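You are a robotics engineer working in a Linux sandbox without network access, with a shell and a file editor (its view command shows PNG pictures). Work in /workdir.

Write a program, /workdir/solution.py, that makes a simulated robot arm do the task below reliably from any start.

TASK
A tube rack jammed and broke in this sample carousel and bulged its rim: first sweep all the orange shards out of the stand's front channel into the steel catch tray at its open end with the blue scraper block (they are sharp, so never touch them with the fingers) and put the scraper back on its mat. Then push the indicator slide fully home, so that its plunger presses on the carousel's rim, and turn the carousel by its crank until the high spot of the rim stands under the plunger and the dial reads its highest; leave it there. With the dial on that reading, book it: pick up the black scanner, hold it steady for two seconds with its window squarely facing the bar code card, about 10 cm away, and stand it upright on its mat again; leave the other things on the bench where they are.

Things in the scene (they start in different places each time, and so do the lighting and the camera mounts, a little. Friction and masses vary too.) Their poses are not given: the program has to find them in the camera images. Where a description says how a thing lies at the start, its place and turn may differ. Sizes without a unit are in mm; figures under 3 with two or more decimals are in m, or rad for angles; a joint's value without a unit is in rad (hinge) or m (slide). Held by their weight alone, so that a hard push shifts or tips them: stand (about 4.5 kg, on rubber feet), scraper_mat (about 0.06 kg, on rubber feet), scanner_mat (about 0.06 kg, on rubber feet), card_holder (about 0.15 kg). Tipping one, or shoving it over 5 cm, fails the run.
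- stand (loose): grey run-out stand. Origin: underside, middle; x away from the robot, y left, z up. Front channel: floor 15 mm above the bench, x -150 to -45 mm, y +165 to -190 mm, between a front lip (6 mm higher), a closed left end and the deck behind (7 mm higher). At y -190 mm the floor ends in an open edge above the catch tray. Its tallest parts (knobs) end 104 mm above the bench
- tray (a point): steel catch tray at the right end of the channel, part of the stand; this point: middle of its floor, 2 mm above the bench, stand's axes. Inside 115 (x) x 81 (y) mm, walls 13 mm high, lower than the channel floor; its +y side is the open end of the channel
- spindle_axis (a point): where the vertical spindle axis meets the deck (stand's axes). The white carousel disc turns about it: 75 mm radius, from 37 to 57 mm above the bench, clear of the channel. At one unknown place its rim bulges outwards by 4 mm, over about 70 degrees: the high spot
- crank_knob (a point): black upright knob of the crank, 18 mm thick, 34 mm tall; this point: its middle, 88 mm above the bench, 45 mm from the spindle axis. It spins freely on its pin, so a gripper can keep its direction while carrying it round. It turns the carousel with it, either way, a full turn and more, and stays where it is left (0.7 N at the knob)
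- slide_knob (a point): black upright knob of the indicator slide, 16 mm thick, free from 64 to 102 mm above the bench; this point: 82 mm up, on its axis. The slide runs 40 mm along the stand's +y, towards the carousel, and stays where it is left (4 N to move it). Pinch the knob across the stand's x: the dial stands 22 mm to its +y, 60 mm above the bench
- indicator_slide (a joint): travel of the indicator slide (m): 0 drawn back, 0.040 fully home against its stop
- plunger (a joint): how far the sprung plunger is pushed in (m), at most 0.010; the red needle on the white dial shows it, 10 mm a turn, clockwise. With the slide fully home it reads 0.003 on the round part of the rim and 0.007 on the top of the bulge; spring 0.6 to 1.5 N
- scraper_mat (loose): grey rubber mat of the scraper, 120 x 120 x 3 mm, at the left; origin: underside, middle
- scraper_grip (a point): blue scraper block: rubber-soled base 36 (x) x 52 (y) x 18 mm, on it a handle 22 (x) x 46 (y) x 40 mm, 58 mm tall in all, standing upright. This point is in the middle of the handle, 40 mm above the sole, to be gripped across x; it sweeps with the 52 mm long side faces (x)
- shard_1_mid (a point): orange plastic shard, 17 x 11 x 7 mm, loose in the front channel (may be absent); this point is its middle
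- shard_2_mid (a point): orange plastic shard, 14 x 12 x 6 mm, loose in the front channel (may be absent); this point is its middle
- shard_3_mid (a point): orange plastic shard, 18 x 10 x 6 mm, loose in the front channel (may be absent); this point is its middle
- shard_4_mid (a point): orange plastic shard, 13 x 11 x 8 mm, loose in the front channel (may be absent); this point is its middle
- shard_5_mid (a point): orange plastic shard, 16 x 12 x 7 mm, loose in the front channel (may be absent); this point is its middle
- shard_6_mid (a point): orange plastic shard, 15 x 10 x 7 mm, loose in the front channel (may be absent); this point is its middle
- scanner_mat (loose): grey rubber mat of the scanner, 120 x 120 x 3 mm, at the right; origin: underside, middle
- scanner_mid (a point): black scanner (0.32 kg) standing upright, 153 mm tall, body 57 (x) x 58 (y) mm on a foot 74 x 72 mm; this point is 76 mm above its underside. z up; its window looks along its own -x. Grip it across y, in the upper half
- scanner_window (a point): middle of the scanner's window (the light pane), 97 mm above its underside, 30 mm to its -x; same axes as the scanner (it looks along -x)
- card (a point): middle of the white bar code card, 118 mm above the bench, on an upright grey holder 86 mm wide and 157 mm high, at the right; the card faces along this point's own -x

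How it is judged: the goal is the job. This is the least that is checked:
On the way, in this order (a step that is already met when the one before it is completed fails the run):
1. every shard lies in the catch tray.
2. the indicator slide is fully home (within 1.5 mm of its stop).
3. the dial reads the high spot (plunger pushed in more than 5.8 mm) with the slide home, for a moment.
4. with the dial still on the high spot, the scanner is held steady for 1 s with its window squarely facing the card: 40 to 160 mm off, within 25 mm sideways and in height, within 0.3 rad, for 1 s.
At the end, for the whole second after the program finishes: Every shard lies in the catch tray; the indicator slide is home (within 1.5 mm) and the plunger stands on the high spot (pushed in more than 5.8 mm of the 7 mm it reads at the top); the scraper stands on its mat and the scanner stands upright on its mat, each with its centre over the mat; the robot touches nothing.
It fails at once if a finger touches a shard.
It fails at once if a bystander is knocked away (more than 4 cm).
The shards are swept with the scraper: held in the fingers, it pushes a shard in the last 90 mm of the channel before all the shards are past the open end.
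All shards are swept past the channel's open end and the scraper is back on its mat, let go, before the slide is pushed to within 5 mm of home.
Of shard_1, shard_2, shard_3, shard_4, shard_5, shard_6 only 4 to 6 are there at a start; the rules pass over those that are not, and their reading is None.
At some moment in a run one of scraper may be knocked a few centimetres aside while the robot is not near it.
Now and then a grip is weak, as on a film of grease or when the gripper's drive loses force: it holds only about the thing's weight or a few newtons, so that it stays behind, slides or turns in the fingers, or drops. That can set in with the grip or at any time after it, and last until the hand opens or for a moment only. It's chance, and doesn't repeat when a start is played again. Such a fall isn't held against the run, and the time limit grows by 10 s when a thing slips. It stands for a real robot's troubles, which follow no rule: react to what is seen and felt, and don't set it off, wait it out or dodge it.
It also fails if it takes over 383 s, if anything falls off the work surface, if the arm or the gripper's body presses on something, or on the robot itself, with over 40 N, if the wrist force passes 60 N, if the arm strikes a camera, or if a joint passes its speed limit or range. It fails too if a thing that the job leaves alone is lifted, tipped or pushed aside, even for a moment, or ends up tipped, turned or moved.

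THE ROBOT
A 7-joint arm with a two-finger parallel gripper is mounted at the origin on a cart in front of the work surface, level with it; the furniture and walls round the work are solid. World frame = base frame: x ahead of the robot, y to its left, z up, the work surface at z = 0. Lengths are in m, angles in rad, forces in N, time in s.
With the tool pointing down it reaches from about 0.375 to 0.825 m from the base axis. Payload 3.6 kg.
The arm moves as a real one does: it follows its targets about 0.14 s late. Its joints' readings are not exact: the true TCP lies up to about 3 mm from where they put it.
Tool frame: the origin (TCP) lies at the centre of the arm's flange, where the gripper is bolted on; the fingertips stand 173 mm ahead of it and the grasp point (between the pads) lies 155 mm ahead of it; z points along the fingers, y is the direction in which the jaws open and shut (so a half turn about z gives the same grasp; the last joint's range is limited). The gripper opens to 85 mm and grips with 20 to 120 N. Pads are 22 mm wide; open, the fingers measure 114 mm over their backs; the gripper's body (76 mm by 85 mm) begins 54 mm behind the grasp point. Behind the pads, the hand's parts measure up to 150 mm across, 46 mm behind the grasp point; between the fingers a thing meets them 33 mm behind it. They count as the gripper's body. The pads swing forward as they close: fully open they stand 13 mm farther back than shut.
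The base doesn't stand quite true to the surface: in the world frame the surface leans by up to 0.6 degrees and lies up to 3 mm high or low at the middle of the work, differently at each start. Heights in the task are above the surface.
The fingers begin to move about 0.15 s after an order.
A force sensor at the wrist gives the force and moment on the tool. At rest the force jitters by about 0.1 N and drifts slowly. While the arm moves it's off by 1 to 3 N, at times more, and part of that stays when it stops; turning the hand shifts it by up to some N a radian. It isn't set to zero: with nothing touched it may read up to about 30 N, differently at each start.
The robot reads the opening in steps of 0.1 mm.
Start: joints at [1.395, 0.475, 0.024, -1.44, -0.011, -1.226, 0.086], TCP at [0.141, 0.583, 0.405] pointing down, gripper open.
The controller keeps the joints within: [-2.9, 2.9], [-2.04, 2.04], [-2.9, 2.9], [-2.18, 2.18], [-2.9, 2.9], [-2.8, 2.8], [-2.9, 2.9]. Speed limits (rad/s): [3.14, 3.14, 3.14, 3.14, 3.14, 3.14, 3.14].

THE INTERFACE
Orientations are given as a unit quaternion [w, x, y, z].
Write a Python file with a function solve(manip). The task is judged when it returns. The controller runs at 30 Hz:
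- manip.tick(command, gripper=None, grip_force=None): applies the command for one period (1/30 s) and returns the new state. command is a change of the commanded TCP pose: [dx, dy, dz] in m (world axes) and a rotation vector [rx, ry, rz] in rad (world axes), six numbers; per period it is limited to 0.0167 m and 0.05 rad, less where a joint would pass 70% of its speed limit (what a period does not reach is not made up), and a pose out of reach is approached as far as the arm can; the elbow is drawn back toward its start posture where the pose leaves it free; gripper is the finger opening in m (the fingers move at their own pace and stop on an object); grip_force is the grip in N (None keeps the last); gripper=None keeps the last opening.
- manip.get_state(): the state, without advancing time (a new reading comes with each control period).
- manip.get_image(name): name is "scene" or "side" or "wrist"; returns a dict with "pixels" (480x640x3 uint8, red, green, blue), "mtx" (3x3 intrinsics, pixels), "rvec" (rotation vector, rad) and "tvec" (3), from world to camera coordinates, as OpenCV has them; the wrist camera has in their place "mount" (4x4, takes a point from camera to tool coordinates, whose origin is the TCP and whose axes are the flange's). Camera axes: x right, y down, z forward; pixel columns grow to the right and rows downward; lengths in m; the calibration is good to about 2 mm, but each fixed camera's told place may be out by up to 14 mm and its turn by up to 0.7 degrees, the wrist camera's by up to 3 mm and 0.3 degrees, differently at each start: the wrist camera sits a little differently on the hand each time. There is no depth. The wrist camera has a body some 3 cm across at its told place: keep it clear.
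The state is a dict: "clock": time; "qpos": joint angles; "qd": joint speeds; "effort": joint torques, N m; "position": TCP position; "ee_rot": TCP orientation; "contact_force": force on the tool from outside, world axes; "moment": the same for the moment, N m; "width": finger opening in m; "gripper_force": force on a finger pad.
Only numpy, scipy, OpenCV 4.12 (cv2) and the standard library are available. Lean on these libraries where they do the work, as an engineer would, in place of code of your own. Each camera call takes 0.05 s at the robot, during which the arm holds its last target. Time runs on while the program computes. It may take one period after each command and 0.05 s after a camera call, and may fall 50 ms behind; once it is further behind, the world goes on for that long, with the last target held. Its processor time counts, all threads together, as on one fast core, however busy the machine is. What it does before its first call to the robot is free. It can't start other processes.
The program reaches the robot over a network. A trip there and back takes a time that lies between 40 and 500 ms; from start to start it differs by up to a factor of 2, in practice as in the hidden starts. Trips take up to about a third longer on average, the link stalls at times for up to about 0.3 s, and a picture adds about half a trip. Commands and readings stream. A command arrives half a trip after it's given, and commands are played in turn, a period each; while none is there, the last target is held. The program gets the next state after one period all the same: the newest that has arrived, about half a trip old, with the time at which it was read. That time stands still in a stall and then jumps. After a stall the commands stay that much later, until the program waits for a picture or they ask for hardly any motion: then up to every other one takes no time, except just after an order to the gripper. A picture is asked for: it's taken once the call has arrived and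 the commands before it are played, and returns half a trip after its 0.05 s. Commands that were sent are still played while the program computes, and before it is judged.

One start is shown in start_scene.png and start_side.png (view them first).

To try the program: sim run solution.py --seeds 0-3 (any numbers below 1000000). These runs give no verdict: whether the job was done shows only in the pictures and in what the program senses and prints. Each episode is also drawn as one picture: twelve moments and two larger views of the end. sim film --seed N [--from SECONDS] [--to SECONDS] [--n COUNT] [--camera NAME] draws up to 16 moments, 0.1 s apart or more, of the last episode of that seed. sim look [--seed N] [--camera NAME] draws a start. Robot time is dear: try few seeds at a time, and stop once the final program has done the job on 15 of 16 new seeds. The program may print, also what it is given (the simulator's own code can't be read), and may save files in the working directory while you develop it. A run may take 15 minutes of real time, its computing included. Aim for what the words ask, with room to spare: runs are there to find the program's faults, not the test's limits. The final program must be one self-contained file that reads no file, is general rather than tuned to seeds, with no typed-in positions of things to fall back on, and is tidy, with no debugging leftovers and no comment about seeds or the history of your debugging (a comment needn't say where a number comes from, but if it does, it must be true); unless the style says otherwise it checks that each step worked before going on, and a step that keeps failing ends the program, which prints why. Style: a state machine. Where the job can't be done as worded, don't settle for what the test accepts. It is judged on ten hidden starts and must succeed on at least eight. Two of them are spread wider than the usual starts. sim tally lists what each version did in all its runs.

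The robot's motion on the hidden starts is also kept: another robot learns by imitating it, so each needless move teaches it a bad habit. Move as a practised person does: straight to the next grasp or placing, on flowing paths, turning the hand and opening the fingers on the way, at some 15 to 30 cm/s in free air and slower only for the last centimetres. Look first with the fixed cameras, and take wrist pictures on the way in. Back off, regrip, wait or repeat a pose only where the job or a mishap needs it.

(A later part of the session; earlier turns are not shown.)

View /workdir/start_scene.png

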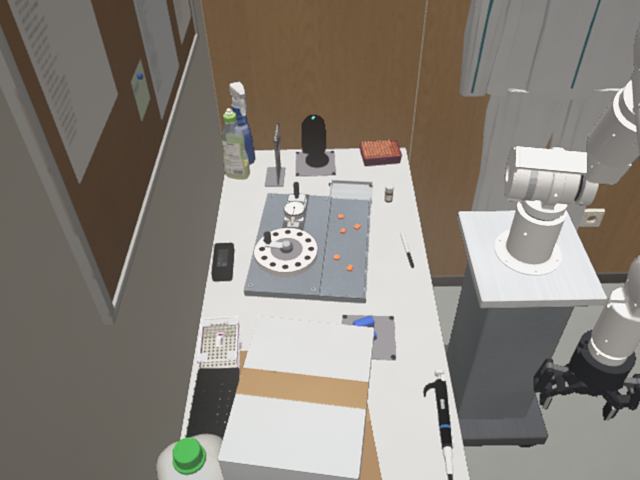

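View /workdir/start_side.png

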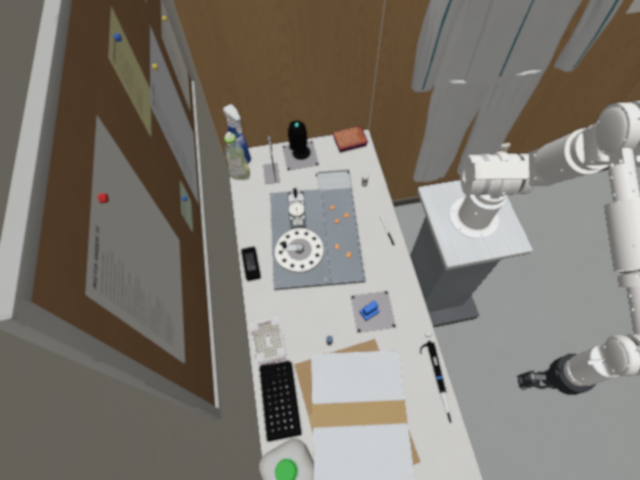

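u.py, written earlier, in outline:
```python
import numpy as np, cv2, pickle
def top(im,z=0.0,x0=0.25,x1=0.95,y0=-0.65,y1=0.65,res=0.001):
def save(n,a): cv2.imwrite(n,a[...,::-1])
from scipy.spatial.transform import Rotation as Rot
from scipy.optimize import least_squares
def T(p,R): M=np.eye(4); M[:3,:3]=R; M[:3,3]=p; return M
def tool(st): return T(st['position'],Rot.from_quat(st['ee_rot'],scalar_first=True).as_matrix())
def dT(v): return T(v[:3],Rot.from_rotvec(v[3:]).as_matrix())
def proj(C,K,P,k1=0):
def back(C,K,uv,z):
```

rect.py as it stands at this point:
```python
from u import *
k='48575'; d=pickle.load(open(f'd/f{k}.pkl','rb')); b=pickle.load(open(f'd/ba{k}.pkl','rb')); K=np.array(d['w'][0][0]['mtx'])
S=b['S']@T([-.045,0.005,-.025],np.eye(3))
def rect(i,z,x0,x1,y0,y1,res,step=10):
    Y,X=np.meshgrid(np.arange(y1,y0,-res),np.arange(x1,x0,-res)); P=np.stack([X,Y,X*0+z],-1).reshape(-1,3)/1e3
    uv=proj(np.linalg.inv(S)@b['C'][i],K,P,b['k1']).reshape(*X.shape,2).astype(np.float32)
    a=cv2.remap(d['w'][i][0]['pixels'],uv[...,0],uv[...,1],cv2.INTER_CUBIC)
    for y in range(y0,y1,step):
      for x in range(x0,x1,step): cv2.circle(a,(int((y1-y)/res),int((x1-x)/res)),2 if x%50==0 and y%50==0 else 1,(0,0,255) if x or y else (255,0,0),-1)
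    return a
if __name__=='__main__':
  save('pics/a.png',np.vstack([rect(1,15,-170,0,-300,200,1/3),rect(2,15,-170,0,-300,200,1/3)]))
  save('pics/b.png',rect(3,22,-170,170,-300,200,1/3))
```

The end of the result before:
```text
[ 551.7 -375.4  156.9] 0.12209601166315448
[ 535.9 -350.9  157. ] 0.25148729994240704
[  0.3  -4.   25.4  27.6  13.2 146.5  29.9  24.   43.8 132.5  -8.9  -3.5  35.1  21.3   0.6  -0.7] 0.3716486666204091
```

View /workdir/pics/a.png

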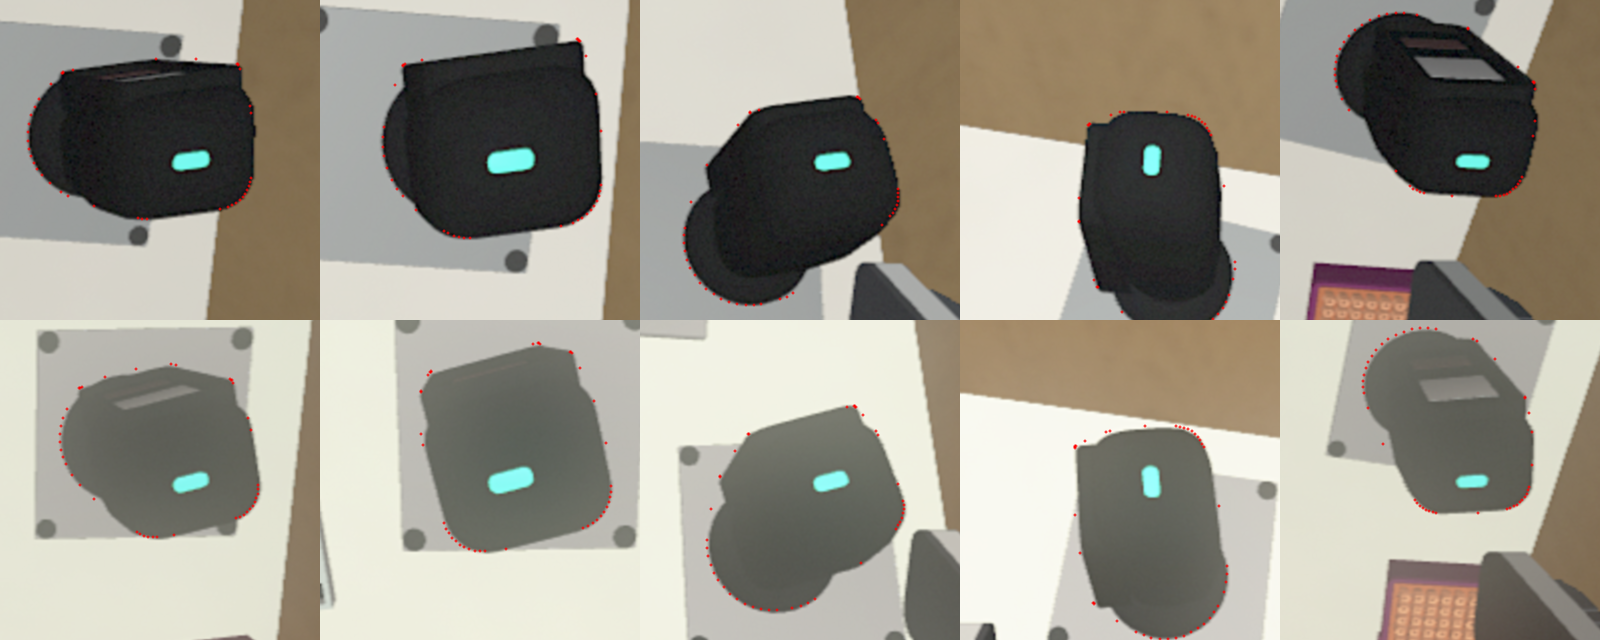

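```bash
cd /workdir; python3 -c "
from u import *
np.set_printoptions(precision=1,suppress=True,linewidth=170)
d=pickle.load(open('d/f54743.pkl','rb')); L=d['log']
for i in list(range(60,135,2)):
  p,q,s=L[i]; print(i,round(s['clock'],3),p*1e3,s['position']*1e3,s['contact_force'],round(s['width'],4),np.abs(s['qd']).max().round(3))
for im,s in d['w']: print(s['clock'],s['position']*1e3,s['qd']*1e3)
for i in range(0,20): print(L[i][2]['clock'],L[i][2]['width'])
"
```

```text
60 2.9 [359.8 300.3 340.1] [341.8 327.8 351.5] [ -1.5 -11.6  -5.1] 0.0599 0.302
62 2.967 [360. 300. 340.] [348.  319.3 349.2] [ -2.3 -11.2  -5. ] 0.0599 0.229
64 3.033 [360. 300. 340.] [353.  312.9 347. ] [ -1.1 -11.6  -5.3] 0.0599 0.196
66 3.1 [360. 300. 340.] [357.  308.  345.2] [ -1.8 -11.4  -5.3] 0.0599 0.162
68 3.167 [360. 300. 340.] [359.9 304.4 343.9] [ -1.9 -11.   -5.1] 0.0599 0.13
70 3.742 [360. 300. 340.] [363.2 301.  340.6] [ -1.6 -10.7  -5.2] 0.0599 0.014
72 3.808 [360.4 298.9 340.1] [362.8 301.4 340.9] [ -2.  -10.8  -5.4] 0.0599 0.018
74 3.875 [361.8 295.5 340.5] [362.3 302.  341.2] [ -1.9 -10.5  -5.4] 0.0599 0.027
76 3.942 [364.4 288.7 341.3] [362.5 301.7 341.3] [ -2.  -11.2  -5.6] 0.0599 0.026
78 4.008 [368.4 278.5 342.4] [362.8 301.3 341.4] [ -2.2 -10.5  -5.4] 0.0599 0.018
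80 4.075 [373.7 264.8 343.9] [363.2 300.8 341.5] [ -2.  -10.8  -5.4] 0.0599 0.025
82 4.142 [380.1 248.3 345.7] [363.6 300.3 341.6] [ -1.9 -10.5  -5.1] 0.0599 0.048
84 4.208 [387.4 229.7 347.8] [364.  299.3 341.7] [ -1.9 -10.7  -5.3] 0.0599 0.087
86 4.275 [395. 210. 350.] [365.1 296.6 342. ] [ -1.8 -10.2  -5.3] 0.0599 0.143
88 4.342 [402.6 190.3 352.2] [367.2 291.4 342.5] [ -2.1 -10.4  -4.9] 0.0599 0.219
90 4.408 [409.9 171.7 354.3] [370.6 283.  343.5] [ -2.5 -10.1  -4.1] 0.0599 0.306
92 4.475 [416.3 155.2 356.1] [375.1 271.8 344.8] [ -2.1 -10.3  -4.8] 0.0599 0.417
94 4.542 [421.6 141.5 357.6] [380.7 257.9 346.3] [ -1.5 -10.2  -4.4] 0.0599 0.526
96 4.608 [425.6 131.3 358.7] [387.7 241.1 348.3] [ -1.  -10.7  -4.5] 0.0599 0.585
98 4.675 [428.2 124.5 359.5] [395.1 222.4 350.4] [ -1.5 -12.1  -5.7] 0.0599 0.647
100 4.742 [429.6 121.1 359.9] [402.7 203.2 352.6] [ -0.8 -11.   -5. ] 0.0599 0.662
102 4.808 [430. 120. 360.] [410.  184.3 354.6] [ -1.8 -10.9  -4.4] 0.0599 0.638
104 4.875 [430. 120. 360.] [416.6 165.9 356.1] [ -1.1 -10.9  -4.5] 0.0599 0.601
106 4.942 [430. 120. 360.] [422.3 148.1 357. ] [ -1.7 -11.1  -4.8] 0.0599 0.538
108 5.008 [430. 120. 360.] [426.4 134.5 357.9] [ -2.2 -12.6  -4.5] 0.0599 0.388
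110 5.583 [430. 120. 360.] [433.8 120.1 361.6] [ -2.  -10.8  -4.9] 0.0599 0.007
112 5.65 [430.  119.3 359.8] [433.8 120.4 361.6] [ -2.  -10.9  -5.3] 0.0599 0.009
114 5.708 [430.  116.9 359.2] [433.7 120.7 361.6] [ -2.1 -11.   -5.3] 0.0599 0.01
116 5.783 [430. 112. 358.] [433.6 121.  361.6] [ -1.8 -11.   -5.2] 0.0599 0.013
118 5.85 [430.  104.3 356.1] [433.5 121.4 361.6] [ -2. -11.  -5.] 0.0599 0.014
120 5.917 [430.   93.7 353.4] [433.4 121.8 361.6] [ -2.2 -11.3  -5.2] 0.0599 0.009
122 5.983 [430.   80.1 350. ] [433.4 122.2 361.6] [ -2.8 -10.3  -5.1] 0.0599 0.046
124 6.05 [430.  64. 346.] [433.8 121.2 361.9] [ -1.7 -10.9  -4.7] 0.0599 0.085
126 6.117 [430.   45.7 341.4] [434.6 119.2 362.2] [ -1.8 -10.1  -4.8] 0.0599 0.127
128 6.183 [430.   25.9 336.5] [435.2 115.2 361.4] [ -1.8 -10.2  -4.7] 0.0599 0.182
130 6.25 [430.    5.2 331.3] [435.3 108.6 359.6] [-1.9 -9.5 -4.3] 0.0599 0.248
132 6.317 [430.  -15.6 326.1] [435.   99.2 357. ] [ -2.4 -10.5  -5.6] 0.0599 0.344
134 6.383 [430. -36. 321.] [435.1  87.8 354. ] [-2.5 -9.8 -5.4] 0.0599 0.452
3.7083 [363.4 300.9 340.4] [  3.5 -16.   13.8  -1.9  -9.6   1.5   6.9]
5.55 [433.9 119.9 361.6] [ 2.4 -2.1 11.   0.9 -6.  -0.5  7.3]
7.7 [ 434.  -120.   301.9] [-1.1  0.4  5.2 -0.1 -5.9  1.3  4.9]
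9.775 [524.    0.1 481.6] [-13.1  -0.1   7.9   0.1  -2.7  -1.4   1.4]
11.25 [584.   -0.2 362.2] [22.2  0.1  5.8 -4.6 -6.9  1.6  2.4]
14.2 [ 585.  -100.   331.7] [ -6.8 -11.5  14.9 -14.8 -10.7   0.1   8.9]
17.1417 [ 523.4 -280.4  462.5] [ 8.6 -0.1 -8.9  4.4  6.4 -0.3 -0.7]
18.45 [ 506.2 -347.2  402.1] [ 9.5  1.9 -7.2 -0.1  0.8  2.6 -1.7]
19.9917 [ 404.3 -280.6  421. ] [17.1 -6.8 26.   0.2  5.   1.7 -3.3]
22.9417 [ 493.2 -164.8  401.9] [-10.4 -13.6   8.2   0.9 -11.8  -3.1   4.7]
26.0833 [ 612.6 -265.2  503.2] [ 7.8  2.1 -0.2  2.3 -0.3 -2.3 -0.4]
0.9 0.085455
0.9333 0.085455
0.9667 0.085455
1.0 0.085455
1.0333 0.085455
1.0667 0.085455
1.1 0.085455
1.1333 0.085455
1.1667 0.085455
1.2 0.085455
1.2333 0.085455
1.2667 0.085455
1.3 0.085455
1.3333 0.08397
1.3667 0.079785
1.4 0.075465
1.4333 0.07087500000000001
1.4667 0.066285
1.5 0.061560000000000004
1.5333 0.06021
```

```bash
cd /workdir; cat > p1.py <<'E'
"""Clear the run-out stand, set the carousel's high spot under the dial, and book the reading.

The fixed cameras give a rough layout. Every grasp is then aimed from a wrist picture taken on the
way in, and every step is checked before the state machine (class Job) goes on to the next.
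Lengths are in m, angles in rad, forces in N; poses are 4x4 matrices in the world frame.
"""
from collections import namedtuple
from itertools import combinations, product

import cv2
import numpy as np
from scipy import ndimage
from scipy.optimize import least_squares, minimize
from scipy.spatial.transform import Rotation

MM = 1e-3
UP = np.array([0.0, 0.0, 1.0])

# The stand, in its own frame.
SCREWS = MM * np.array([[x, y, 25] for x in (-30, 120) for y in (154.7, -174.7)])
SPINDLE = MM * np.array([45, 60, 57])             # middle of the disc's top face
DISC_RADIUS, HOLE_CIRCLE, CRANK_RADIUS = 75 * MM, 60 * MM, 45 * MM
BULGE_HEIGHT, BULGE_SPAN = 4 * MM, np.radians(70)
PLUNGER_BEARING = -np.pi / 2                      # from the spindle
DIAL_HOME = MM * np.array([45, -55, 60])          # the needle's hub with the slide home
SLIDE_TRAVEL, KNOB_BEHIND_HUB = 40 * MM, 52 * MM
DIAL_TURN, DIAL_TOP = 10 * MM, 7 * MM
CHANNEL_FLOOR, CHANNEL_X, CHANNEL_Y = 15 * MM, (-150 * MM, -45 * MM), (-190 * MM, 165 * MM)
DECK_X = (-156 * MM, 135 * MM)

# The mats, the card holder and the scanner. The scanner's and the holder's x points the way
# the window looks when it reads the card.
MAT_TOP, MAT_HALF = 3 * MM, 60 * MM
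MAT_DOTS = MM * np.array([[x, y, 3] for x in (-53.5, 53.5) for y in (-53.5, 53.5)])
CARD = MM * np.array([-13.5, 0, 118])
WINDOW = MM * np.array([30, 0, 97])
LAMP = MM * np.array([0, 4, 152])
READING_DISTANCE = 100 * MM

# The hand.
GRASP_DEPTH = 155 * MM
FULLY_OPEN = 85 * MM
TICK = 1 / 30
FAST, CARRY, SWEEP, NEAR, GENTLE = 0.27, 0.22, 0.13, 0.08, 0.03   # speeds, m/s


class Trouble(Exception):
    """A step did not work as planned."""


# ---------------------------------------------------------------- geometry

def pose(position=(0, 0, 0), yaw=0.0, rotation=None):
    """A pose from a position and either a yaw or a scipy rotation."""
    result = np.eye(4)
    result[:3, :3] = (Rotation.from_euler("z", yaw) if rotation is None else rotation).as_matrix()
    result[:3, 3] = position
    return result


def twist(values):
    """A pose from a position and a rotation vector."""
    return pose(values[:3], rotation=Rotation.from_rotvec(values[3:6]))


def hand_pose(position, yaw, pitch=0.0):
    """The grasp point's pose with the fingers down, pitched towards the camera's side (yaw)."""
    return pose(position, rotation=Rotation.from_euler("xyz", [np.pi, -pitch, yaw]))


def apply(frame, points):
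    return np.asarray(points) @ frame[:3, :3].T + frame[:3, 3]


def inverse(frame):
    return np.linalg.inv(frame)


def raised(frame, height):
    return pose(height * UP) @ frame


def yaw_of(frame):
    return np.arctan2(frame[1, 0], frame[0, 0])


def tilt_of(frame):
    return np.arccos(np.clip(frame[2, 2], -1, 1))


def levelled(frame, anchor=(0, 0, 0)):
    """The upright pose that keeps the frame's yaw and its point `anchor` in place."""
    return pose(apply(frame, anchor), yaw_of(frame)) @ pose(-np.asarray(anchor, float))


def wrap(angle, period=2 * np.pi):
    return (angle + period / 2) % period - period / 2


def ring(angles, radius=1.0):
    angles = np.asarray(angles)
    return np.stack([radius * np.cos(angles), radius * np.sin(angles), 0 * radius * angles], -1)


# ---------------------------------------------------------------- pictures

class View:
    """A picture with its camera's intrinsics and pose."""

    def __init__(self, pixels, matrix, frame):
        self.pixels, self.matrix, self.frame = pixels, np.asarray(matrix, float), frame
        self.value = np.maximum.reduce(cv2.split(pixels))

    @classmethod
    def fixed(cls, image):
        return cls(image["pixels"], image["mtx"], inverse(twist(np.r_[image["tvec"], image["rvec"]])))

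    def depth(self, points):
        return (points - self.frame[:3, 3]) @ self.frame[:3, 2]

    def project(self, points):
        seen = (points - self.frame[:3, 3]) @ (self.frame[:3, :3] @ self.matrix.T)
        return seen[..., :2] / seen[..., 2:]

    def cast(self, pixels, height):
        """Where the rays through these pixels meet the level plane at this height."""
        pixels = np.asarray(pixels, float)
        rays = np.insert(pixels, 2, 1.0, axis=-1) @ (self.frame[:3, :3] @ inverse(self.matrix)).T
        return self.frame[:3, 3] + rays * (height - self.frame[2, 3]) / rays[..., 2:]

    def sample(self, layer, points):
        """The values of a layer of this picture at a 2-D array of world points."""
        return cv2.remap(layer, self.project(points).astype(np.float32), None, cv2.INTER_LINEAR)

    def plan(self, layer, frame, half, step):
        """A layer redrawn square-on in the frame's x-y plane, and the map from its pixels to points."""
        count = int(round(half / step))
        to_world = frame[:3, [0, 1, 3]] @ [[step, 0, -count * step], [0, step, -count * step], [0, 0, 1]]
        from_eye = to_world - np.outer(self.frame[:3, 3], [0, 0, 1])
        warp = self.matrix @ self.frame[:3, :3].T @ from_eye
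        flags = cv2.INTER_LINEAR | cv2.WARP_INVERSE_MAP
        return (cv2.warpPerspective(layer, warp, (2 * count + 1,) * 2, flags=flags),
                lambda cells: np.insert(np.asarray(cells, float), 2, 1.0, axis=-1) @ to_world.T)

    def channels(self):
        return cv2.split(self.pixels.astype(np.float32))


def blobs(mask, least_area):
    """The pixel coordinates of each connected patch of a mask."""
    count, labels, stats, _ = cv2.connectedComponentsWithStats(mask.astype(np.uint8))
    found = []
    for label in range(1, count):
        left, top, width, height, area = stats[label]
        if area >= least_area:
            inside = labels[top:top + height, left:left + width] == label
            found.append(np.argwhere(inside)[:, ::-1] + (left, top))
    return found


def blue_mask(view):
    red, green, blue = view.channels()
    return (blue - red > 0.4 * blue + 4) & (blue - green > 0.27 * blue + 2)


def orange_mask(view):
    red, green, blue = view.channels()
    return (red - blue > 0.35 * red + 10) & (red - green > 0.15 * red + 5)


def lamp_mask(view):
    red, green, blue = view.channels()
    return (np.minimum(green, blue) - red > 45) & (green > 110) & (green > blue - 15)


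def dark_dots(view, centre, half, radius):
    """World positions of the dark round dots of this radius on the level plane round a point."""
    cells = 6.0
    patch, to_world = view.plan(view.value, pose(centre), half + 2 * radius, radius / cells)
    area = np.pi * cells ** 2
    finder = cv2.MSER_create(3, int(0.45 * area), int(1.7 * area), 0.5, 0.0)
    finder.setPass2Only(True)
    found = []
    for region in sorted(finder.detectRegions(255 - patch)[0], key=lambda r: abs(len(r) - area)):
        middle = region.mean(0)
        if any(np.hypot(*(middle - other)) < cells for other in found):
            continue
        narrow, wide = np.linalg.eigvalsh(np.cov(region.T))
        if narrow > 0.6 * wide and len(region) > 0.95 * 4 * np.pi * np.sqrt(narrow * wide):
            found.append(middle)
    return to_world(np.reshape(found, (-1, 2)))


# ---------------------------------------------------------------- the wrist camera's mount

# The bright tab at the root of each open finger: its outline in pixels about the middle of its
# lower edge, and where the told mount puts that point in the picture.
FINGER_TABS = (
    (np.array([[-17.3, -12.6], [1.0, -12.6], [2.0, 0], [-1.9, 0], [-6.4, -4.7], [-12.8, -10.6]]), (223.0, 370.5)),
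    (np.array([[-4.4, -12.4], [13.9, -12.4], [10.1, -9.2], [6.4, 0], [-6.4, 0]]), (545.0, 370.0)),
)
TAB_DEPTH = 108 * MM


def find_tab(picture, outline, expected, zoom=4, reach=18):
    corner = np.array([outline[:, 0].min() - 5, outline[:, 1].min() + 1])
    size = np.array([np.ptp(outline[:, 0]) + 10, np.ptp(outline[:, 1]) + 5])
    template = np.zeros((zoom * size[::-1]).astype(int), np.uint8)
    cv2.fillPoly(template, [np.int32(16 * zoom * (outline - corner))], 255, cv2.LINE_AA, 4)
    origin = expected + corner - reach
    warp = np.array([[1 / zoom, 0, origin[0]], [0, 1 / zoom, origin[1]]])
    area = cv2.warpAffine(picture, warp, (zoom * (size + 2 * reach)).astype(int),
                          flags=cv2.INTER_LINEAR | cv2.WARP_INVERSE_MAP)
    _, score, _, best = cv2.minMaxLoc(cv2.matchTemplate(area, template, cv2.TM_CCOEFF_NORMED))
    return origin + np.array(best) / zoom - corner, score


def calibrate_mount(image):
    """The wrist camera's mount, corrected by where the open fingers show in its picture."""
    told = View(image["pixels"], image["mtx"], np.eye(4))
    expected = np.array([where for _, where in FINGER_TABS])
    seen, scores = zip(*(find_tab(told.value, *tab) for tab in FINGER_TABS))
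    if min(scores) < 0.7:
        return np.array(image["mount"])
    tabs = told.cast(expected, TAB_DEPTH)
    spread = np.array([1.7 * MM] * 3 + [0.003] * 3)
    error = least_squares(lambda e: np.r_[(told.project(apply(twist(e * spread), tabs)) - seen).ravel() / 0.3, e],
                          np.zeros(6)).x
    return np.array(image["mount"]) @ inverse(twist(error * spread))


# ---------------------------------------------------------------- the stand

def rough_stand(view):
    """The stand's pose in a fixed camera's picture, by matching a sketch of its disc and dial."""
    step, half = 3 * MM, 64
    layer, to_world = view.plan(view.value, pose((0.6, 0, SPINDLE[2])), 0.42, step)
    best = (-1.0, None)
    for yaw in np.radians(np.arange(-30, 31, 2.5)):
        middle = np.array([SPINDLE[0], 0, SPINDLE[2]])
        sketch = np.full((2 * half + 1,) * 2, 128, np.uint8)
        hub = DIAL_HOME - (0, SLIDE_TRAVEL, 0)
        for centre, radius, grey in ((SPINDLE, 76, 255), (SPINDLE, 66, 150), (SPINDLE, 54, 255),
                                     (SPINDLE, 40, 128), (hub, 29, 70), (hub, 25, 255)):
            cell = apply(pose(yaw=yaw), centre - middle)[:2] / step + half
            cv2.circle(sketch, np.int32(16 * cell), int(16 * radius * MM / step), grey, -1, cv2.LINE_AA, 4)
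        crop = np.array([32, 15])
        match = cv2.matchTemplate(layer, sketch[crop[1]:-crop[1], crop[0]:-crop[0]], cv2.TM_CCOEFF_NORMED)
        _, score, _, cell = cv2.minMaxLoc(match)
        if score > best[0]:
            best = (score, pose(to_world(cell - crop + half), yaw) @ pose(-middle))
    return best


def find_spindle(holes, guess, reach):
    """The point near the guess that most holes lie on a circle about."""
    centres = [guess]
    for a, b in combinations(holes, 2):
        chord = np.linalg.norm(b - a)
        if 0.8 * HOLE_CIRCLE < chord < 1.8 * HOLE_CIRCLE:
            across = np.cross(UP, b - a) / chord * np.sqrt(HOLE_CIRCLE ** 2 - chord ** 2 / 4)
            centres += [c for c in ((a + b) / 2 + across, (a + b) / 2 - across) if np.linalg.norm(c - guess) < reach]
    misses = np.abs(np.linalg.norm(holes[None] - np.array(centres)[:, None], axis=2) - HOLE_CIRCLE)
    best = np.minimum(misses, 5 * MM).sum(1).argmin()
    return centres[best], holes[misses[best] < 4 * MM]


def refine_stand(view, stand, anchor, rough=False):
    """The stand's pose from the disc's holes and the deck's screws, truest at the point `anchor`.

    Returns the pose and the number of marks it rests on."""
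    reach, turn = (50 * MM, 0.1) if rough else (10 * MM, 0.012)
    spindle = apply(stand, SPINDLE)
    centre, holes = find_spindle(dark_dots(view, spindle, HOLE_CIRCLE + reach, 7 * MM), spindle, reach)
    if len(holes) >= 5:
        stand = pose(centre - spindle) @ stand
    elif rough:
        raise Trouble("the carousel is not in the wrist picture")
    marks, seen = [], []
    for screw in SCREWS:
        guess = apply(stand, screw)
        gate = 9 * MM + turn * np.linalg.norm(screw - SPINDLE)
        for dot in sorted(dark_dots(view, guess, gate, 2.3 * MM), key=lambda d: np.linalg.norm(d - guess)):
            around = np.array([ring(np.arange(12) * np.pi / 6, r * MM) for r in (0.5, 3.6, 7)])
            socket, head, deck = np.median(view.sample(view.value, dot + around), axis=1)
            if socket < 0.8 * deck and head > 1.25 * socket + 10 and deck > 35:
                marks.append(screw)
                seen.append(dot)
                break
    if rough and not any(screw[1] < 0 for screw in marks):
        raise Trouble("the deck's screws are not in the wrist picture")
    if len(marks) + len(holes) == 0:
        return stand, 0
    pixels = view.project(np.vstack(seen + list(holes)))
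    spokes = apply(inverse(stand), holes) - SPINDLE
    bearings = np.arctan2(spokes[:, 1], spokes[:, 0])
    bearings -= wrap(bearings - np.angle(np.exp(12j * bearings).sum()) / 12, np.pi / 6)
    spread = np.array([reach / 2, reach / 2, 3 * MM, 0.008, 0.008, turn / 2, 0.1])

    def moved(e):
        return stand @ pose(anchor) @ twist(e * spread) @ pose(-anchor)

    def residuals(e):
        model = np.vstack(marks + list(SPINDLE + ring(bearings + e[6] * spread[6], HOLE_CIRCLE)))
        return np.r_[(view.project(apply(moved(e), model)) - pixels).ravel() / 0.4, e]

    fit = least_squares(residuals, np.zeros(7), loss="soft_l1", max_nfev=25)
    return levelled(moved(fit.x), anchor), len(pixels)


def find_shards(view, stand):
    """The middles of the shards still in the channel, in the stand's frame."""
    floor = apply(stand, (0, 0, CHANNEL_FLOOR))[2]
    found = []
    for blob in blobs(orange_mask(view), 5):
        outline = apply(inverse(stand), view.cast(blob, floor))
        middle = apply(inverse(stand), view.cast(blob.mean(0), floor + 4 * MM))
        inside = CHANNEL_X[0] - 8 * MM < middle[0] < CHANNEL_X[1] + 8 * MM and middle[1] < CHANNEL_Y[1]
        if inside and outline[:, 1].max() > CHANNEL_Y[0] + 4 * MM and np.ptp(outline[:, 0]) < 90 * MM:
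            found.append(middle)
    return np.reshape(found, (-1, 3))


def read_dial(view, stand):
    """The hub's position in the stand's frame and the dial's reading."""
    red, green, _ = view.channels()
    redness = np.clip((red - green) / (red + 20) - 0.25, 0, None)
    bearings = np.radians(np.arange(360.0))
    middle = apply(stand, DIAL_HOME - (0, SLIDE_TRAVEL / 2, 0))
    best = (0.05, None, None)
    for dot in dark_dots(view, middle, SLIDE_TRAVEL / 2 + 8 * MM, 3.2 * MM):
        hub = apply(inverse(stand), dot)
        rays = apply(stand, hub + ring(bearings[:, None], np.arange(9, 18) * MM))
        profile = ndimage.gaussian_filter1d(view.sample(redness, rays).mean(1), 2, mode="wrap")
        if abs(hub[0] - DIAL_HOME[0]) < 6 * MM and profile.max() > best[0]:
            best = (profile.max(), hub, bearings[profile.argmax()])
    _, hub, bearing = best
    if hub is None:
        raise Trouble("the dial's needle is not in the wrist picture")
    return hub, (wrap(np.pi / 2 - bearing - 0.9 * np.pi) + 0.9 * np.pi) / (2 * np.pi) * DIAL_TURN


def find_crank(view, stand):
    """The crank's bearing from the spindle: where its knob's outline is dark inside, light outside."""
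    bearings = np.radians(np.arange(0, 360, 0.5))
    axis = SPINDLE * (1, 1, 0) + ring(bearings, CRANK_RADIUS)
    around = np.arange(12) * np.pi / 6
    shade = np.log(view.value + np.float32(15))

    def mean_shade(radius, heights):
        offsets = np.vstack([ring(around, radius * MM) + h * MM * UP for h in heights])
        return view.sample(shade, apply(stand, axis[:, None] + offsets)).mean(1)

    score = mean_shade(11, (74, 88, 101)) - 2 * mean_shade(7.5, (74, 88, 101))
    score[mean_shade(30, (57,)) < np.median(shade) - 1] = -np.inf
    return bearings[ndimage.gaussian_filter1d(score, 2, mode="wrap").argmax()]


def find_bulge(view, stand):
    """The high spot's bearing from the spindle, from the outline of the disc's top face."""
    bearings = np.radians(np.arange(0, 360, 2.0))
    radii = np.arange(70, 84, 0.25) * MM
    rays = view.sample(view.value.astype(np.float32), apply(stand, SPINDLE + ring(bearings[:, None], radii)))
    fall = -ndimage.gaussian_filter1d(rays, 2, axis=1, order=1)
    white = rays[:, :6].min(1)
    clear = white > 0.7 * np.percentile(white, 75)
    bearings, rim = bearings[clear], radii[fall.argmax(1)][clear] - DISC_RADIUS

    def residuals(p):
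        phase = np.clip(wrap(bearings - p[0]) / BULGE_SPAN, -0.5, 0.5)
        model = p[1] * np.cos(np.pi * phase) ** 2 + p[2] + p[3] * np.cos(bearings) + p[4] * np.sin(bearings)
        return model - rim / MM

    starts = [np.array([b, BULGE_HEIGHT / MM, np.median(rim) / MM, 0, 0]) for b in np.radians(np.arange(0, 360, 6))]
    start = min(starts, key=lambda p: np.minimum(np.abs(residuals(p)), 2).sum())
    fit = least_squares(residuals, start, loss="cauchy", f_scale=0.4)
    if not 0.6 < fit.x[1] * MM / BULGE_HEIGHT < 1.5:
        raise Trouble("the rim shows no bulge")
    return fit.x[0]


# ---------------------------------------------------------------- the mats and the card

def find_mat(view, near):
    """The pose of the mat by a point, from at least three of its corner dots (None if they're hidden)."""
    dots = dark_dots(view, np.r_[near[:2], MAT_TOP], 0.15, 5.6 * MM)
    side = np.ptp(MAT_DOTS[:, 0])
    best = (2, None, None)
    for a, b in combinations(dots, 2):
        if abs(np.linalg.norm(b - a) - side * np.sqrt(2)) < 8 * MM:
            guess = pose((a + b) / 2 - MAT_TOP * UP, wrap(np.arctan2(*(b - a)[1::-1]) - np.pi / 4, np.pi / 2))
            gaps = np.linalg.norm(apply(guess, MAT_DOTS)[:, None] - dots, axis=2)
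            hit = gaps.min(1) < 5 * MM
            if hit.sum() > best[0]:
                best = (hit.sum(), guess, (MAT_DOTS[hit], view.project(dots[gaps.argmin(1)[hit]])))
    _, guess, pairs = best
    if guess is None:
        return None
    fit = least_squares(lambda e: (view.project(apply(guess @ pose(e[:3], e[3]), pairs[0])) - pairs[1]).ravel(),
                        np.zeros(4))
    return guess @ pose(fit.x[:3], fit.x[3])


def holder_edges():
    """Points along the card holder's edges (base plate, upright plate, top) and their directions."""
    base = [(-27, 44, 3), (27, 44, 3), (27, -44, 3), (-27, -44, 3)]
    plate = [(-12, 43, 4), (-12, 43, 156), (-12, -43, 156), (-12, -43, 4)]
    lines = [(loop[i - 1], loop[i]) for loop in (base, plate) for i in range(4)]
    starts, ends = MM * np.array(lines, float).transpose(1, 0, 2)
    shares = np.linspace(0.1, 0.9, 5)[:, None, None]
    return (starts + shares * (ends - starts)).reshape(-1, 3), np.tile(ends - starts, (len(shares), 1))


class HolderMatch:
    """Scores poses of the card holder by the contrast across its edges in one picture."""

    def __init__(self, view, bench, blur):
        self.view, self.bench = view, bench
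        shade = cv2.GaussianBlur(np.log(view.value + np.float32(20)), (0, 0), blur)
        self.slope = blur * np.dstack([cv2.Sobel(shade, cv2.CV_32F, *axes, scale=1 / 8) for axes in ((1, 0), (0, 1))])
        self.points, self.along = holder_edges()

    def scores(self, places, yaw):
        turn = pose(self.bench * UP, yaw)
        points = (apply(turn, self.points) + np.insert(places, 2, 0, axis=1)[:, None]).astype(np.float32)
        pixels = self.view.project(points)
        along = self.view.project(points + 0.01 * self.along @ turn[:3, :3].T) - pixels
        along /= np.hypot(along[..., 0], along[..., 1])[..., None] + 1e-9
        slope = cv2.remap(self.slope, pixels.astype(np.float32), None, cv2.INTER_LINEAR)
        across = np.abs(slope[..., 0] * along[..., 1] - slope[..., 1] * along[..., 0])
        lengthwise = np.abs(slope[..., 0] * along[..., 0] + slope[..., 1] * along[..., 1])
        return np.tanh(np.clip(across - lengthwise, 0, None) / 0.04).mean(1)


def find_holder(views, bench, near, reach, step, yaws):
    """The card holder's best pose round a point, by a grid search and a polish, and its score."""
    offsets = np.arange(-reach, reach + step / 2, step)
    places = near[:2] + np.array(list(product(offsets, offsets)))
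    coarse = [HolderMatch(v, bench, max(1.0, 0.4 * step * v.matrix[0, 0] / v.depth(near))) for v in views]
    fine = [HolderMatch(v, bench, 1.0) for v in views]
    grid = np.array([sum(match.scores(places, yaw) for match in coarse) for yaw in yaws])
    fits = []
    for index in np.argsort(grid.max(1))[-3:]:
        start = np.r_[places[grid[index].argmax()], yaws[index]]
        fits.append(minimize(lambda p: -np.mean([match.scores(p[None, :2], p[2]) for match in fine]), start,
                             method="Nelder-Mead",
                             options=dict(initial_simplex=start + np.vstack([np.zeros(3), np.diag([step / 2, step / 2, 0.05])]),
                                          maxfev=45)))
    best = min(fits, key=lambda fit: fit.fun)
    return pose((*best.x[:2], bench), best.x[2]), -best.fun
E
cat > t1.py <<'E'
import glob,time,pickle
exec(open('p1.py').read())
np.set_printoptions(precision=2,suppress=True,linewidth=170)
A=[];tiles=[]
for f in sorted(glob.glob('d/g*.pkl')):
    d=pickle.load(open(f,'rb')); v=View(d['wrist']['pixels'],d['wrist']['mtx'],np.eye(4))
    r=[find_tab(v.value,*t) for t in FINGER_TABS]; A.append(np.r_[r[0][0],r[1][0]])
    V=[View.fixed(d[c]) for c in ('scene','side')]
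    t0=time.process_time(); S=[rough_stand(x) for x in V]; t1=time.process_time()
    st=S[0][1]; V[1].frame=pose(apply(st,SPINDLE)-apply(S[1][1],SPINDLE))@V[1].frame
    h,sc=find_holder(V,0,apply(st,(0.11,-0.29,0)),0.12,0.006,np.radians(np.arange(-40,41,10))); t2=time.process_time()
    print(f[3:8],A[-1],np.array([r[0][1],r[1][1]]),[(round(s,2),np.round(p[:2,3]*1e3).tolist(),round(np.degrees(yaw_of(p)))) for s,p in S],h[:2,3]*1e3,round(np.degrees(yaw_of(h))),round(sc,2),round(t1-t0,2),round(t2-t1,2))
    for x in V:
        a=cv2.resize(x.pixels,None,fx=2,fy=2)
        for p in x.project(apply(h,holder_edges()[0])): a[int(p[1]*2+1),int(p[0]*2+1)]=(255,0,0)
        tiles.append(cv2.getRectSubPix(a,(130,200),tuple(2*x.project(apply(h,(0,0,.06))))))
print(np.mean(A,0),np.std(A,0))
cv2.imwrite('pics/a.png',np.vstack([np.hstack(tiles[i:i+12]) for i in range(0,48,12)])[...,::-1])
E
python3 t1.py
```

View /workdir/pics/a.png

```text
48575 [227.   375.   547.25 373.5 ] [0.95 0.97] [(0.39, [546.0, 36.0], -7), (0.53, [555.0, 48.0], -7)] [ 635.44 -227.13] -18 0.78 0.12 0.21
49740 [226.75 369.75 548.5  370.  ] [0.95 0.97] [(0.41, [561.0, 25.0], 2), (0.6, [567.0, 28.0], 2)] [ 636.43 -269.14] -3 0.68 0.11 0.18
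49793 [221.   368.75 546.25 368.75] [0.96 0.97] [(0.44, [552.0, -6.0], 0), (0.62, [555.0, -5.0], 2)] [ 699.32 -272.73] 0 0.76 0.11 0.19
49843 [222.   374.75 548.25 375.5 ] [0.97 0.98] [(0.5, [564.0, 5.0], 5), (0.64, [570.0, -7.0], 5)] [ 675.45 -296.47] -10 0.74 0.12 0.18
50038 [220.25 376.   543.   376.25] [0.96 0.97] [(0.35, [546.0, 74.0], -2), (0.62, [561.0, 35.0], -2)] [ 713.57 -214.82] -10 0.74 0.12 0.18
50079 [227.25 371.   550.75 371.5 ] [0.95 0.97] [(0.47, [558.0, 31.0], -5), (0.6, [555.0, 23.0], -2)] [ 716.49 -246.79] -18 0.79 0.12 0.18
50624 [227.25 372.5  542.25 373.25] [0.96 0.97] [(0.45, [552.0, 30.0], -7), (0.57, [573.0, 33.0], -7)] [ 686.28 -253.43] -4 0.79 0.11 0.18
50702 [218.25 370.25 536.75 371.  ] [0.96 0.96] [(0.48, [543.0, -23.0], -5), (0.63, [564.0, -23.0], -5)] [ 710.37 -272.69] -15 0.73 0.11 0.18
50710 [225.5  373.5  542.25 374.25] [0.96 0.97] [(0.32, [687.0, -96.0], 20), (0.49, [555.0, -5.0], -5)] [ 832.77 -268.82] -19 0.41 0.11 0.18
50847 [212.   370.25 536.75 369.75] [0.96 0.96] [(0.39, [522.0, 60.0], -7), (0.6, [528.0, 54.0], -7)] [ 714.87 -208.21] -1 0.7 0.12 0.19
51245 [223.5 377.5 547.5 378. ] [0.96 0.97] [(0.4, [546.0, 21.0], -7), (0.61, [549.0, 21.0], -7)] [ 660.92 -284.69] -17 0.75 0.12 0.18
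51286 [219.75 369.75 540.75 368.75] [0.95 0.96] [(0.5, [540.0, 33.0], 0), (0.65, [555.0, 30.0], 0)] [ 642.39 -230.8 ] -9 0.75 0.12 0.19
51335 [225.75 369.5  541.25 368.75] [0.95 0.96] [(0.41, [546.0, -2.0], 2), (0.64, [555.0, -14.0], 2)] [ 698.52 -271.09] -21 0.69 0.12 0.19
51638 [223.  370.  545.5 369.5] [0.95 0.97] [(0.44, [543.0, 70.0], 2), (0.6, [537.0, 64.0], 2)] [ 695.57 -241.57] -19 0.81 0.12 0.19
51909 [222.5  366.5  544.75 366.75] [0.96 0.97] [(0.45, [570.0, 31.0], -5), (0.57, [558.0, 37.0], -5)] [ 713.13 -246.18] -24 0.76 0.11 0.18
52116 [225.75 361.25 538.25 360.25] [0.94 0.96] [(0.45, [552.0, -23.0], -5), (0.55, [558.0, -14.0], -5)] [ 683.22 -274.36] -7 0.74 0.12 0.2
52372 [218.75 370.25 532.25 369.25] [0.96 0.96] [(0.48, [534.0, 1.0], -5), (0.64, [537.0, 7.0], -5)] [ 685.93 -231.86] -5 0.74 0.12 0.2
53397 [223.   369.75 545.5  369.25] [0.96 0.98] [(0.45, [543.0, -21.0], 0), (0.58, [561.0, -12.0], 0)] [ 669.75 -354.04] -19 0.77 0.13 0.19
54144 [226.   373.   545.5  372.75] [0.95 0.97] [(0.51, [552.0, 17.0], 5), (0.67, [558.0, -10.0], 5)] [ 714.7  -283.59] -21 0.73 0.12 0.2
54179 [219.25 371.25 539.5  372.25] [0.95 0.96] [(0.51, [585.0, -2.0], 2), (0.65, [567.0, -2.0], 2)] [ 696.05 -284.45] -10 0.72 0.12 0.19
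54228 [219.25 366.25 545.5  367.25] [0.96 0.97] [(0.39, [570.0, 17.0], -2), (0.59, [546.0, 2.0], -2)] [ 710.09 -290.36] -16 0.75 0.12 0.19
54471 [225.   373.   550.25 372.25] [0.95 0.97] [(0.48, [585.0, 40.0], -5), (0.59, [573.0, 43.0], -5)] [ 710.17 -297.29] -4 0.74 0.12 0.18
54522 [227.   358.25 543.5  359.25] [0.93 0.96] [(0.49, [573.0, 20.0], -2), (0.62, [564.0, 35.0], -2)] [ 711.84 -258.89] 2 0.74 0.12 0.18
54743 [216.25 372.75 535.75 371.75] [0.96 0.97] [(0.43, [576.0, 35.0], 5), (0.62, [564.0, 17.0], 5)] [ 693.06 -263.62] -5 0.76 0.12 0.2
[222.58 370.45 543.24 370.41] [3.93 4.21 4.73 4.23]
```

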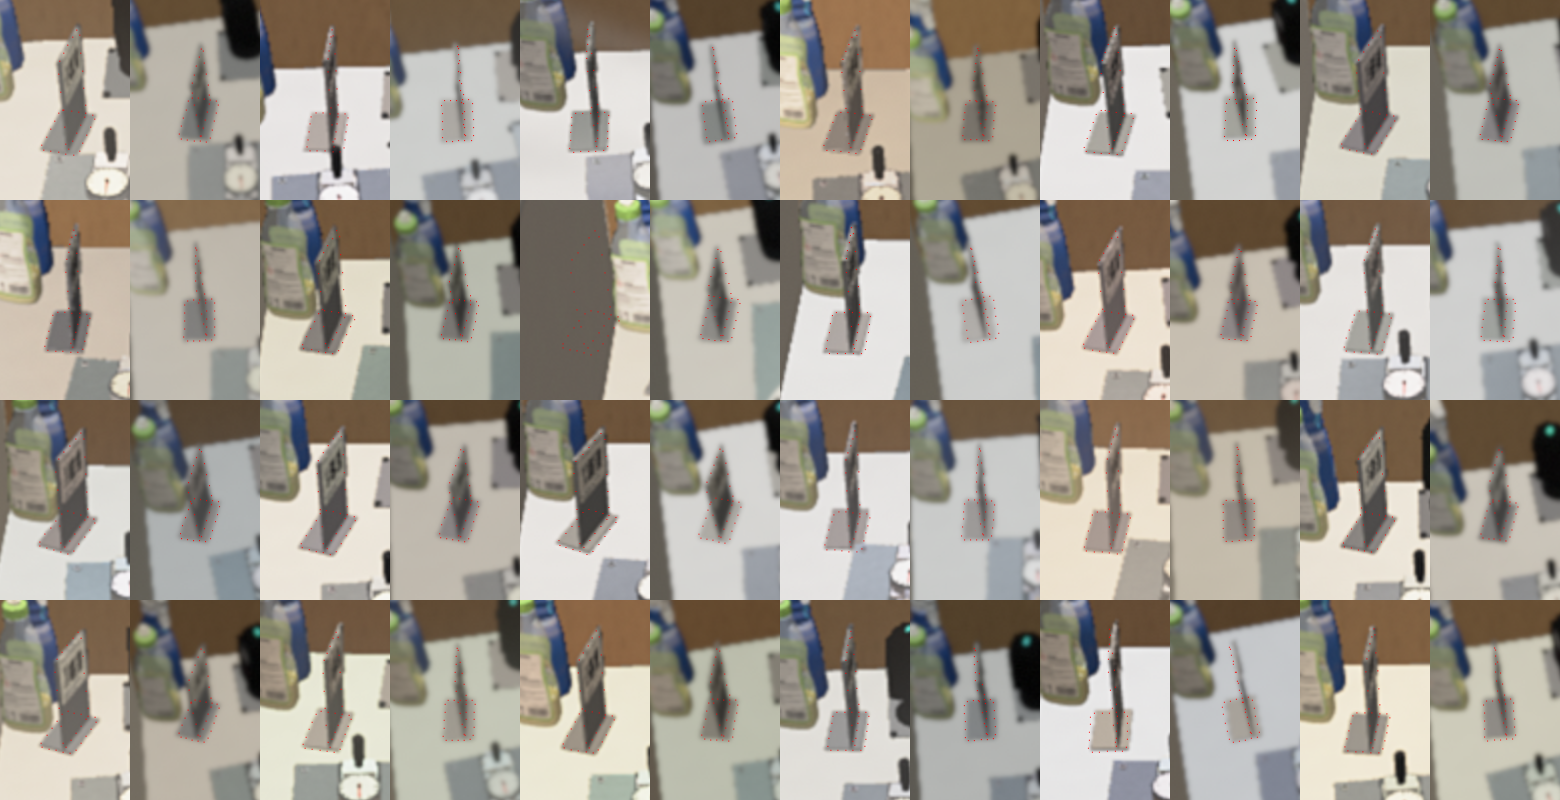

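```bash
cd /workdir; python3 - <<'E'
s=open('p1.py').read()
s=s.replace("(223.0, 370.5)","(222.6, 370.4)").replace("(545.0, 370.0)","(543.2, 370.4)")
a=s.index("def rough_stand"); b=s.index("def find_spindle")
s=s[:a]+'''def rough_stand(view, near, reach, yaws):
    """The stand's pose in a fixed camera's picture, by matching a sketch of its disc and dial."""
    step, half = 3 * MM, np.array([32, 52])
    middle, hub = SPINDLE * (1, 0, 1), DIAL_HOME - (0, SLIDE_TRAVEL, 0)
    layer, to_world = view.plan(view.value, pose(np.r_[near[:2], SPINDLE[2]]), reach + step * half[1], step)
    fits = []
    for yaw in yaws:
        sketch = np.full(2 * half[::-1] + 1, 140, np.uint8)
        for centre, radius, grey in ((hub + (0, 50 * MM, 0), 26, 100), (SPINDLE, 76, 255), (SPINDLE, 66, 160),
                                     (SPINDLE, 54, 255), (SPINDLE, 40, 160), (hub, 29, 110), (hub, 25, 245)):
            cell = apply(pose(yaw=yaw), centre - middle)[:2] / step + half
            cv2.circle(sketch, np.int32(16 * cell), int(16 * radius * MM / step), grey, -1, cv2.LINE_AA, 4)
        match = cv2.matchTemplate(layer, cv2.GaussianBlur(sketch, (0, 0), 0.8), cv2.TM_CCOEFF_NORMED)
        _, score, _, cell = cv2.minMaxLoc(match)
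        fits.append((pose(to_world(cell + half), yaw) @ pose(-middle), score))
    return max(fits, key=lambda fit: fit[1])


'''+s[b:]
open('p1.py','w').write(s)
E
cat > t2.py <<'E'
import glob,time,pickle
exec(open('p1.py').read())
np.set_printoptions(precision=1,suppress=True,linewidth=170)
def rs(d):
    V=[View.fixed(d[c]) for c in ('side','scene')]
    a=rough_stand(V[0],np.array([.6,0]),.25,np.radians(np.arange(-30,31,2.5))); b=rough_stand(V[1],apply(a[0],SPINDLE*(1,0,1)),.05,[yaw_of(a[0])]); return a,b
for f in sorted(glob.glob('d/g*.pkl')):
    a,b=rs(pickle.load(open(f,'rb'))); print(round(a[1],2),round(b[1],2),(a[0]-b[0])[:2,3]*1e3,end=' | ')
print()
for k in ('48575','54743'):
    d=pickle.load(open(f'd/f{k}.pkl','rb')); g=pickle.load(open(f'd/g{k}.pkl','rb')); M=calibrate_mount(g['wrist']); print((M-g['wrist']['mount'])[:3,3]*1e3)
    st=rs(d)[0][0]
    for i,(im,s) in enumerate(d['w']):
        v=View(im['pixels'],im['mtx'],pose(s['position'],rotation=Rotation.from_quat(s['ee_rot'],scalar_first=True))@M)
        if i in(0,1,3): 
            m=find_mat(v,np.array([.35,.3,0])); print('  mat',None if m is None else m[:3,3]*1e3)
        if i>5: m=find_mat(v,np.array([.53,-.36,0])); print('  mat2',None if m is None else m[:3,3]*1e3)
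        t=time.process_time()
        try: S,n=refine_stand(v,st,SPINDLE,True)
        except Trouble as e: print(i,e); continue
        print(i,n,S[:3,3]*1e3,np.degrees(yaw_of(S)).round(2),round(time.process_time()-t,3))
        try:
            t=time.process_time(); h,r=read_dial(v,S); print('   dial',h*1e3,round(r*1e3,2),'crank',np.degrees(find_crank(v,S)),'bulge',np.degrees(find_bulge(v,S)).round(1),len(find_shards(v,S)),round(time.process_time()-t,3))
        except Trouble as e: print(e)
        if i==4:
            bearings = np.radians(np.arange(0, 360, .5)); radii = np.arange(66, 86, 0.1) * MM
            cv2.imwrite(f'pics/r{k}.png',cv2.resize(v.sample(v.pixels, apply(S, SPINDLE + ring(bearings[None], radii[:,None])))[::-1,:,::-1],None,fx=2,fy=2))
cv2.imwrite('pics/a.png',np.vstack([cv2.imread(f'pics/r{k}.png') for k in ('48575','54743')]))
E
python3 t2.py
```

View /workdir/pics/a.png

```text
0.53 0.35 [ 9. 12.] | 0.66 0.4 [6. 3.] | 0.64 0.39 [3. 3.] | 0.65 0.48 [  6. -12.] | 0.66 0.34 [ 15. -39.] | 0.61 0.43 [-6. -6.] | 0.57 0.41 [21.  3.] | 0.66 0.44 [21. -3.] | 0.5 0.29 [ 24. -15.] | 0.67 0.39 [ 6. -3.] | 0.63 0.37 [3. 0.] | 0.69 0.48 [15.  0.] | 0.66 0.38 [ 12. -12.] | 0.64 0.42 [-6. -6.] | 0.62 0.43 [-12.   6.] | 0.58 0.42 [ 3. 12.] | 0.69 0.46 [3. 6.] | 0.59 0.4 [18.  9.] | 0.71 0.48 [  6. -27.] | 0.7 0.49 [-18.   0.] | 0.62 0.34 [-24. -15.] | 0.63 0.46 [-12.   3.] | 0.68 0.47 [-9. 15.] | 0.65 0.42 [-12. -18.] | 
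[ 1.2 -1.1  0.2]
  mat [351.6 345.8   5.7]
0 the carousel is not in the wrist picture
  mat [351.  345.2   7. ]
1 the carousel is not in the wrist picture
2 the carousel is not in the wrist picture
  mat [350.3 343.    7.7]
3 14 [562.7  33.9   3.2] -6.44 0.033
   dial [ 44.9 -96.   60. ] 0.0 crank 25.0 bulge 184.2 6 0.052
4 15 [562.6  34.8   2.4] -6.33 0.04
   dial [ 45.5 -95.9  60. ] -0.03 crank 25.0 bulge 178.7 4 0.036
5 the carousel is not in the wrist picture
  mat2 [ 542.7 -361.3    1.4]
6 the carousel is not in the wrist picture
  mat2 [ 541.2 -361.8    1.2]
7 the carousel is not in the wrist picture
  mat2 [ 543.8 -362.2    2.5]
8 7 [562.2  35.5   3.9] -6.1 0.031
the rim shows no bulge
  mat2 [ 539.9 -363.9    1.4]
9 the carousel is not in the wrist picture
  mat2 [ 542.7 -361.     0.5]
10 15 [561.   36.7   4. ] -6.1 0.032
   dial [ 45.6 -97.3  60. ] -0.03 crank 24.5 bulge 180.2 6 0.03
[ 0.7  1.8 -0.1]
  mat [348.4 326.6   2.7]
0 the carousel is not in the wrist picture
  mat [347.6 325.8   2.6]
1 the carousel is not in the wrist picture
2 the carousel is not in the wrist picture
  mat [347.6 321.9   3.3]
3 15 [568.   14.9  -1.2] 6.37 0.033
   dial [ 45.  -93.1  60. ] 0.0 crank 345.0 bulge 62.5 6 0.037
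4 15 [567.8  19.8  -1.7] 6.83 0.034
   dial [ 45.2 -93.1  60. ] 0.0 crank 344.5 bulge 63.9 4 0.045
5 the carousel is not in the wrist picture
  mat2 [ 528.1 -368.2    1.1]
6 the carousel is not in the wrist picture
  mat2 [ 528.1 -366.8    0.5]
7 the carousel is not in the wrist picture
  mat2 [ 530.6 -366.2    2.5]
8 7 [568.3  19.1  -1.6] 6.64 0.022
the rim shows no bulge
  mat2 [ 524.9 -368.6    1.2]
9 the carousel is not in the wrist picture
  mat2 [ 528.8 -367.4    0.4]
10 15 [566.3  17.3  -1.2] 6.69 0.035
   dial [ 45.2 -93.5  60. ] -0.03 crank 344.5 bulge 61.1 6 0.034
```

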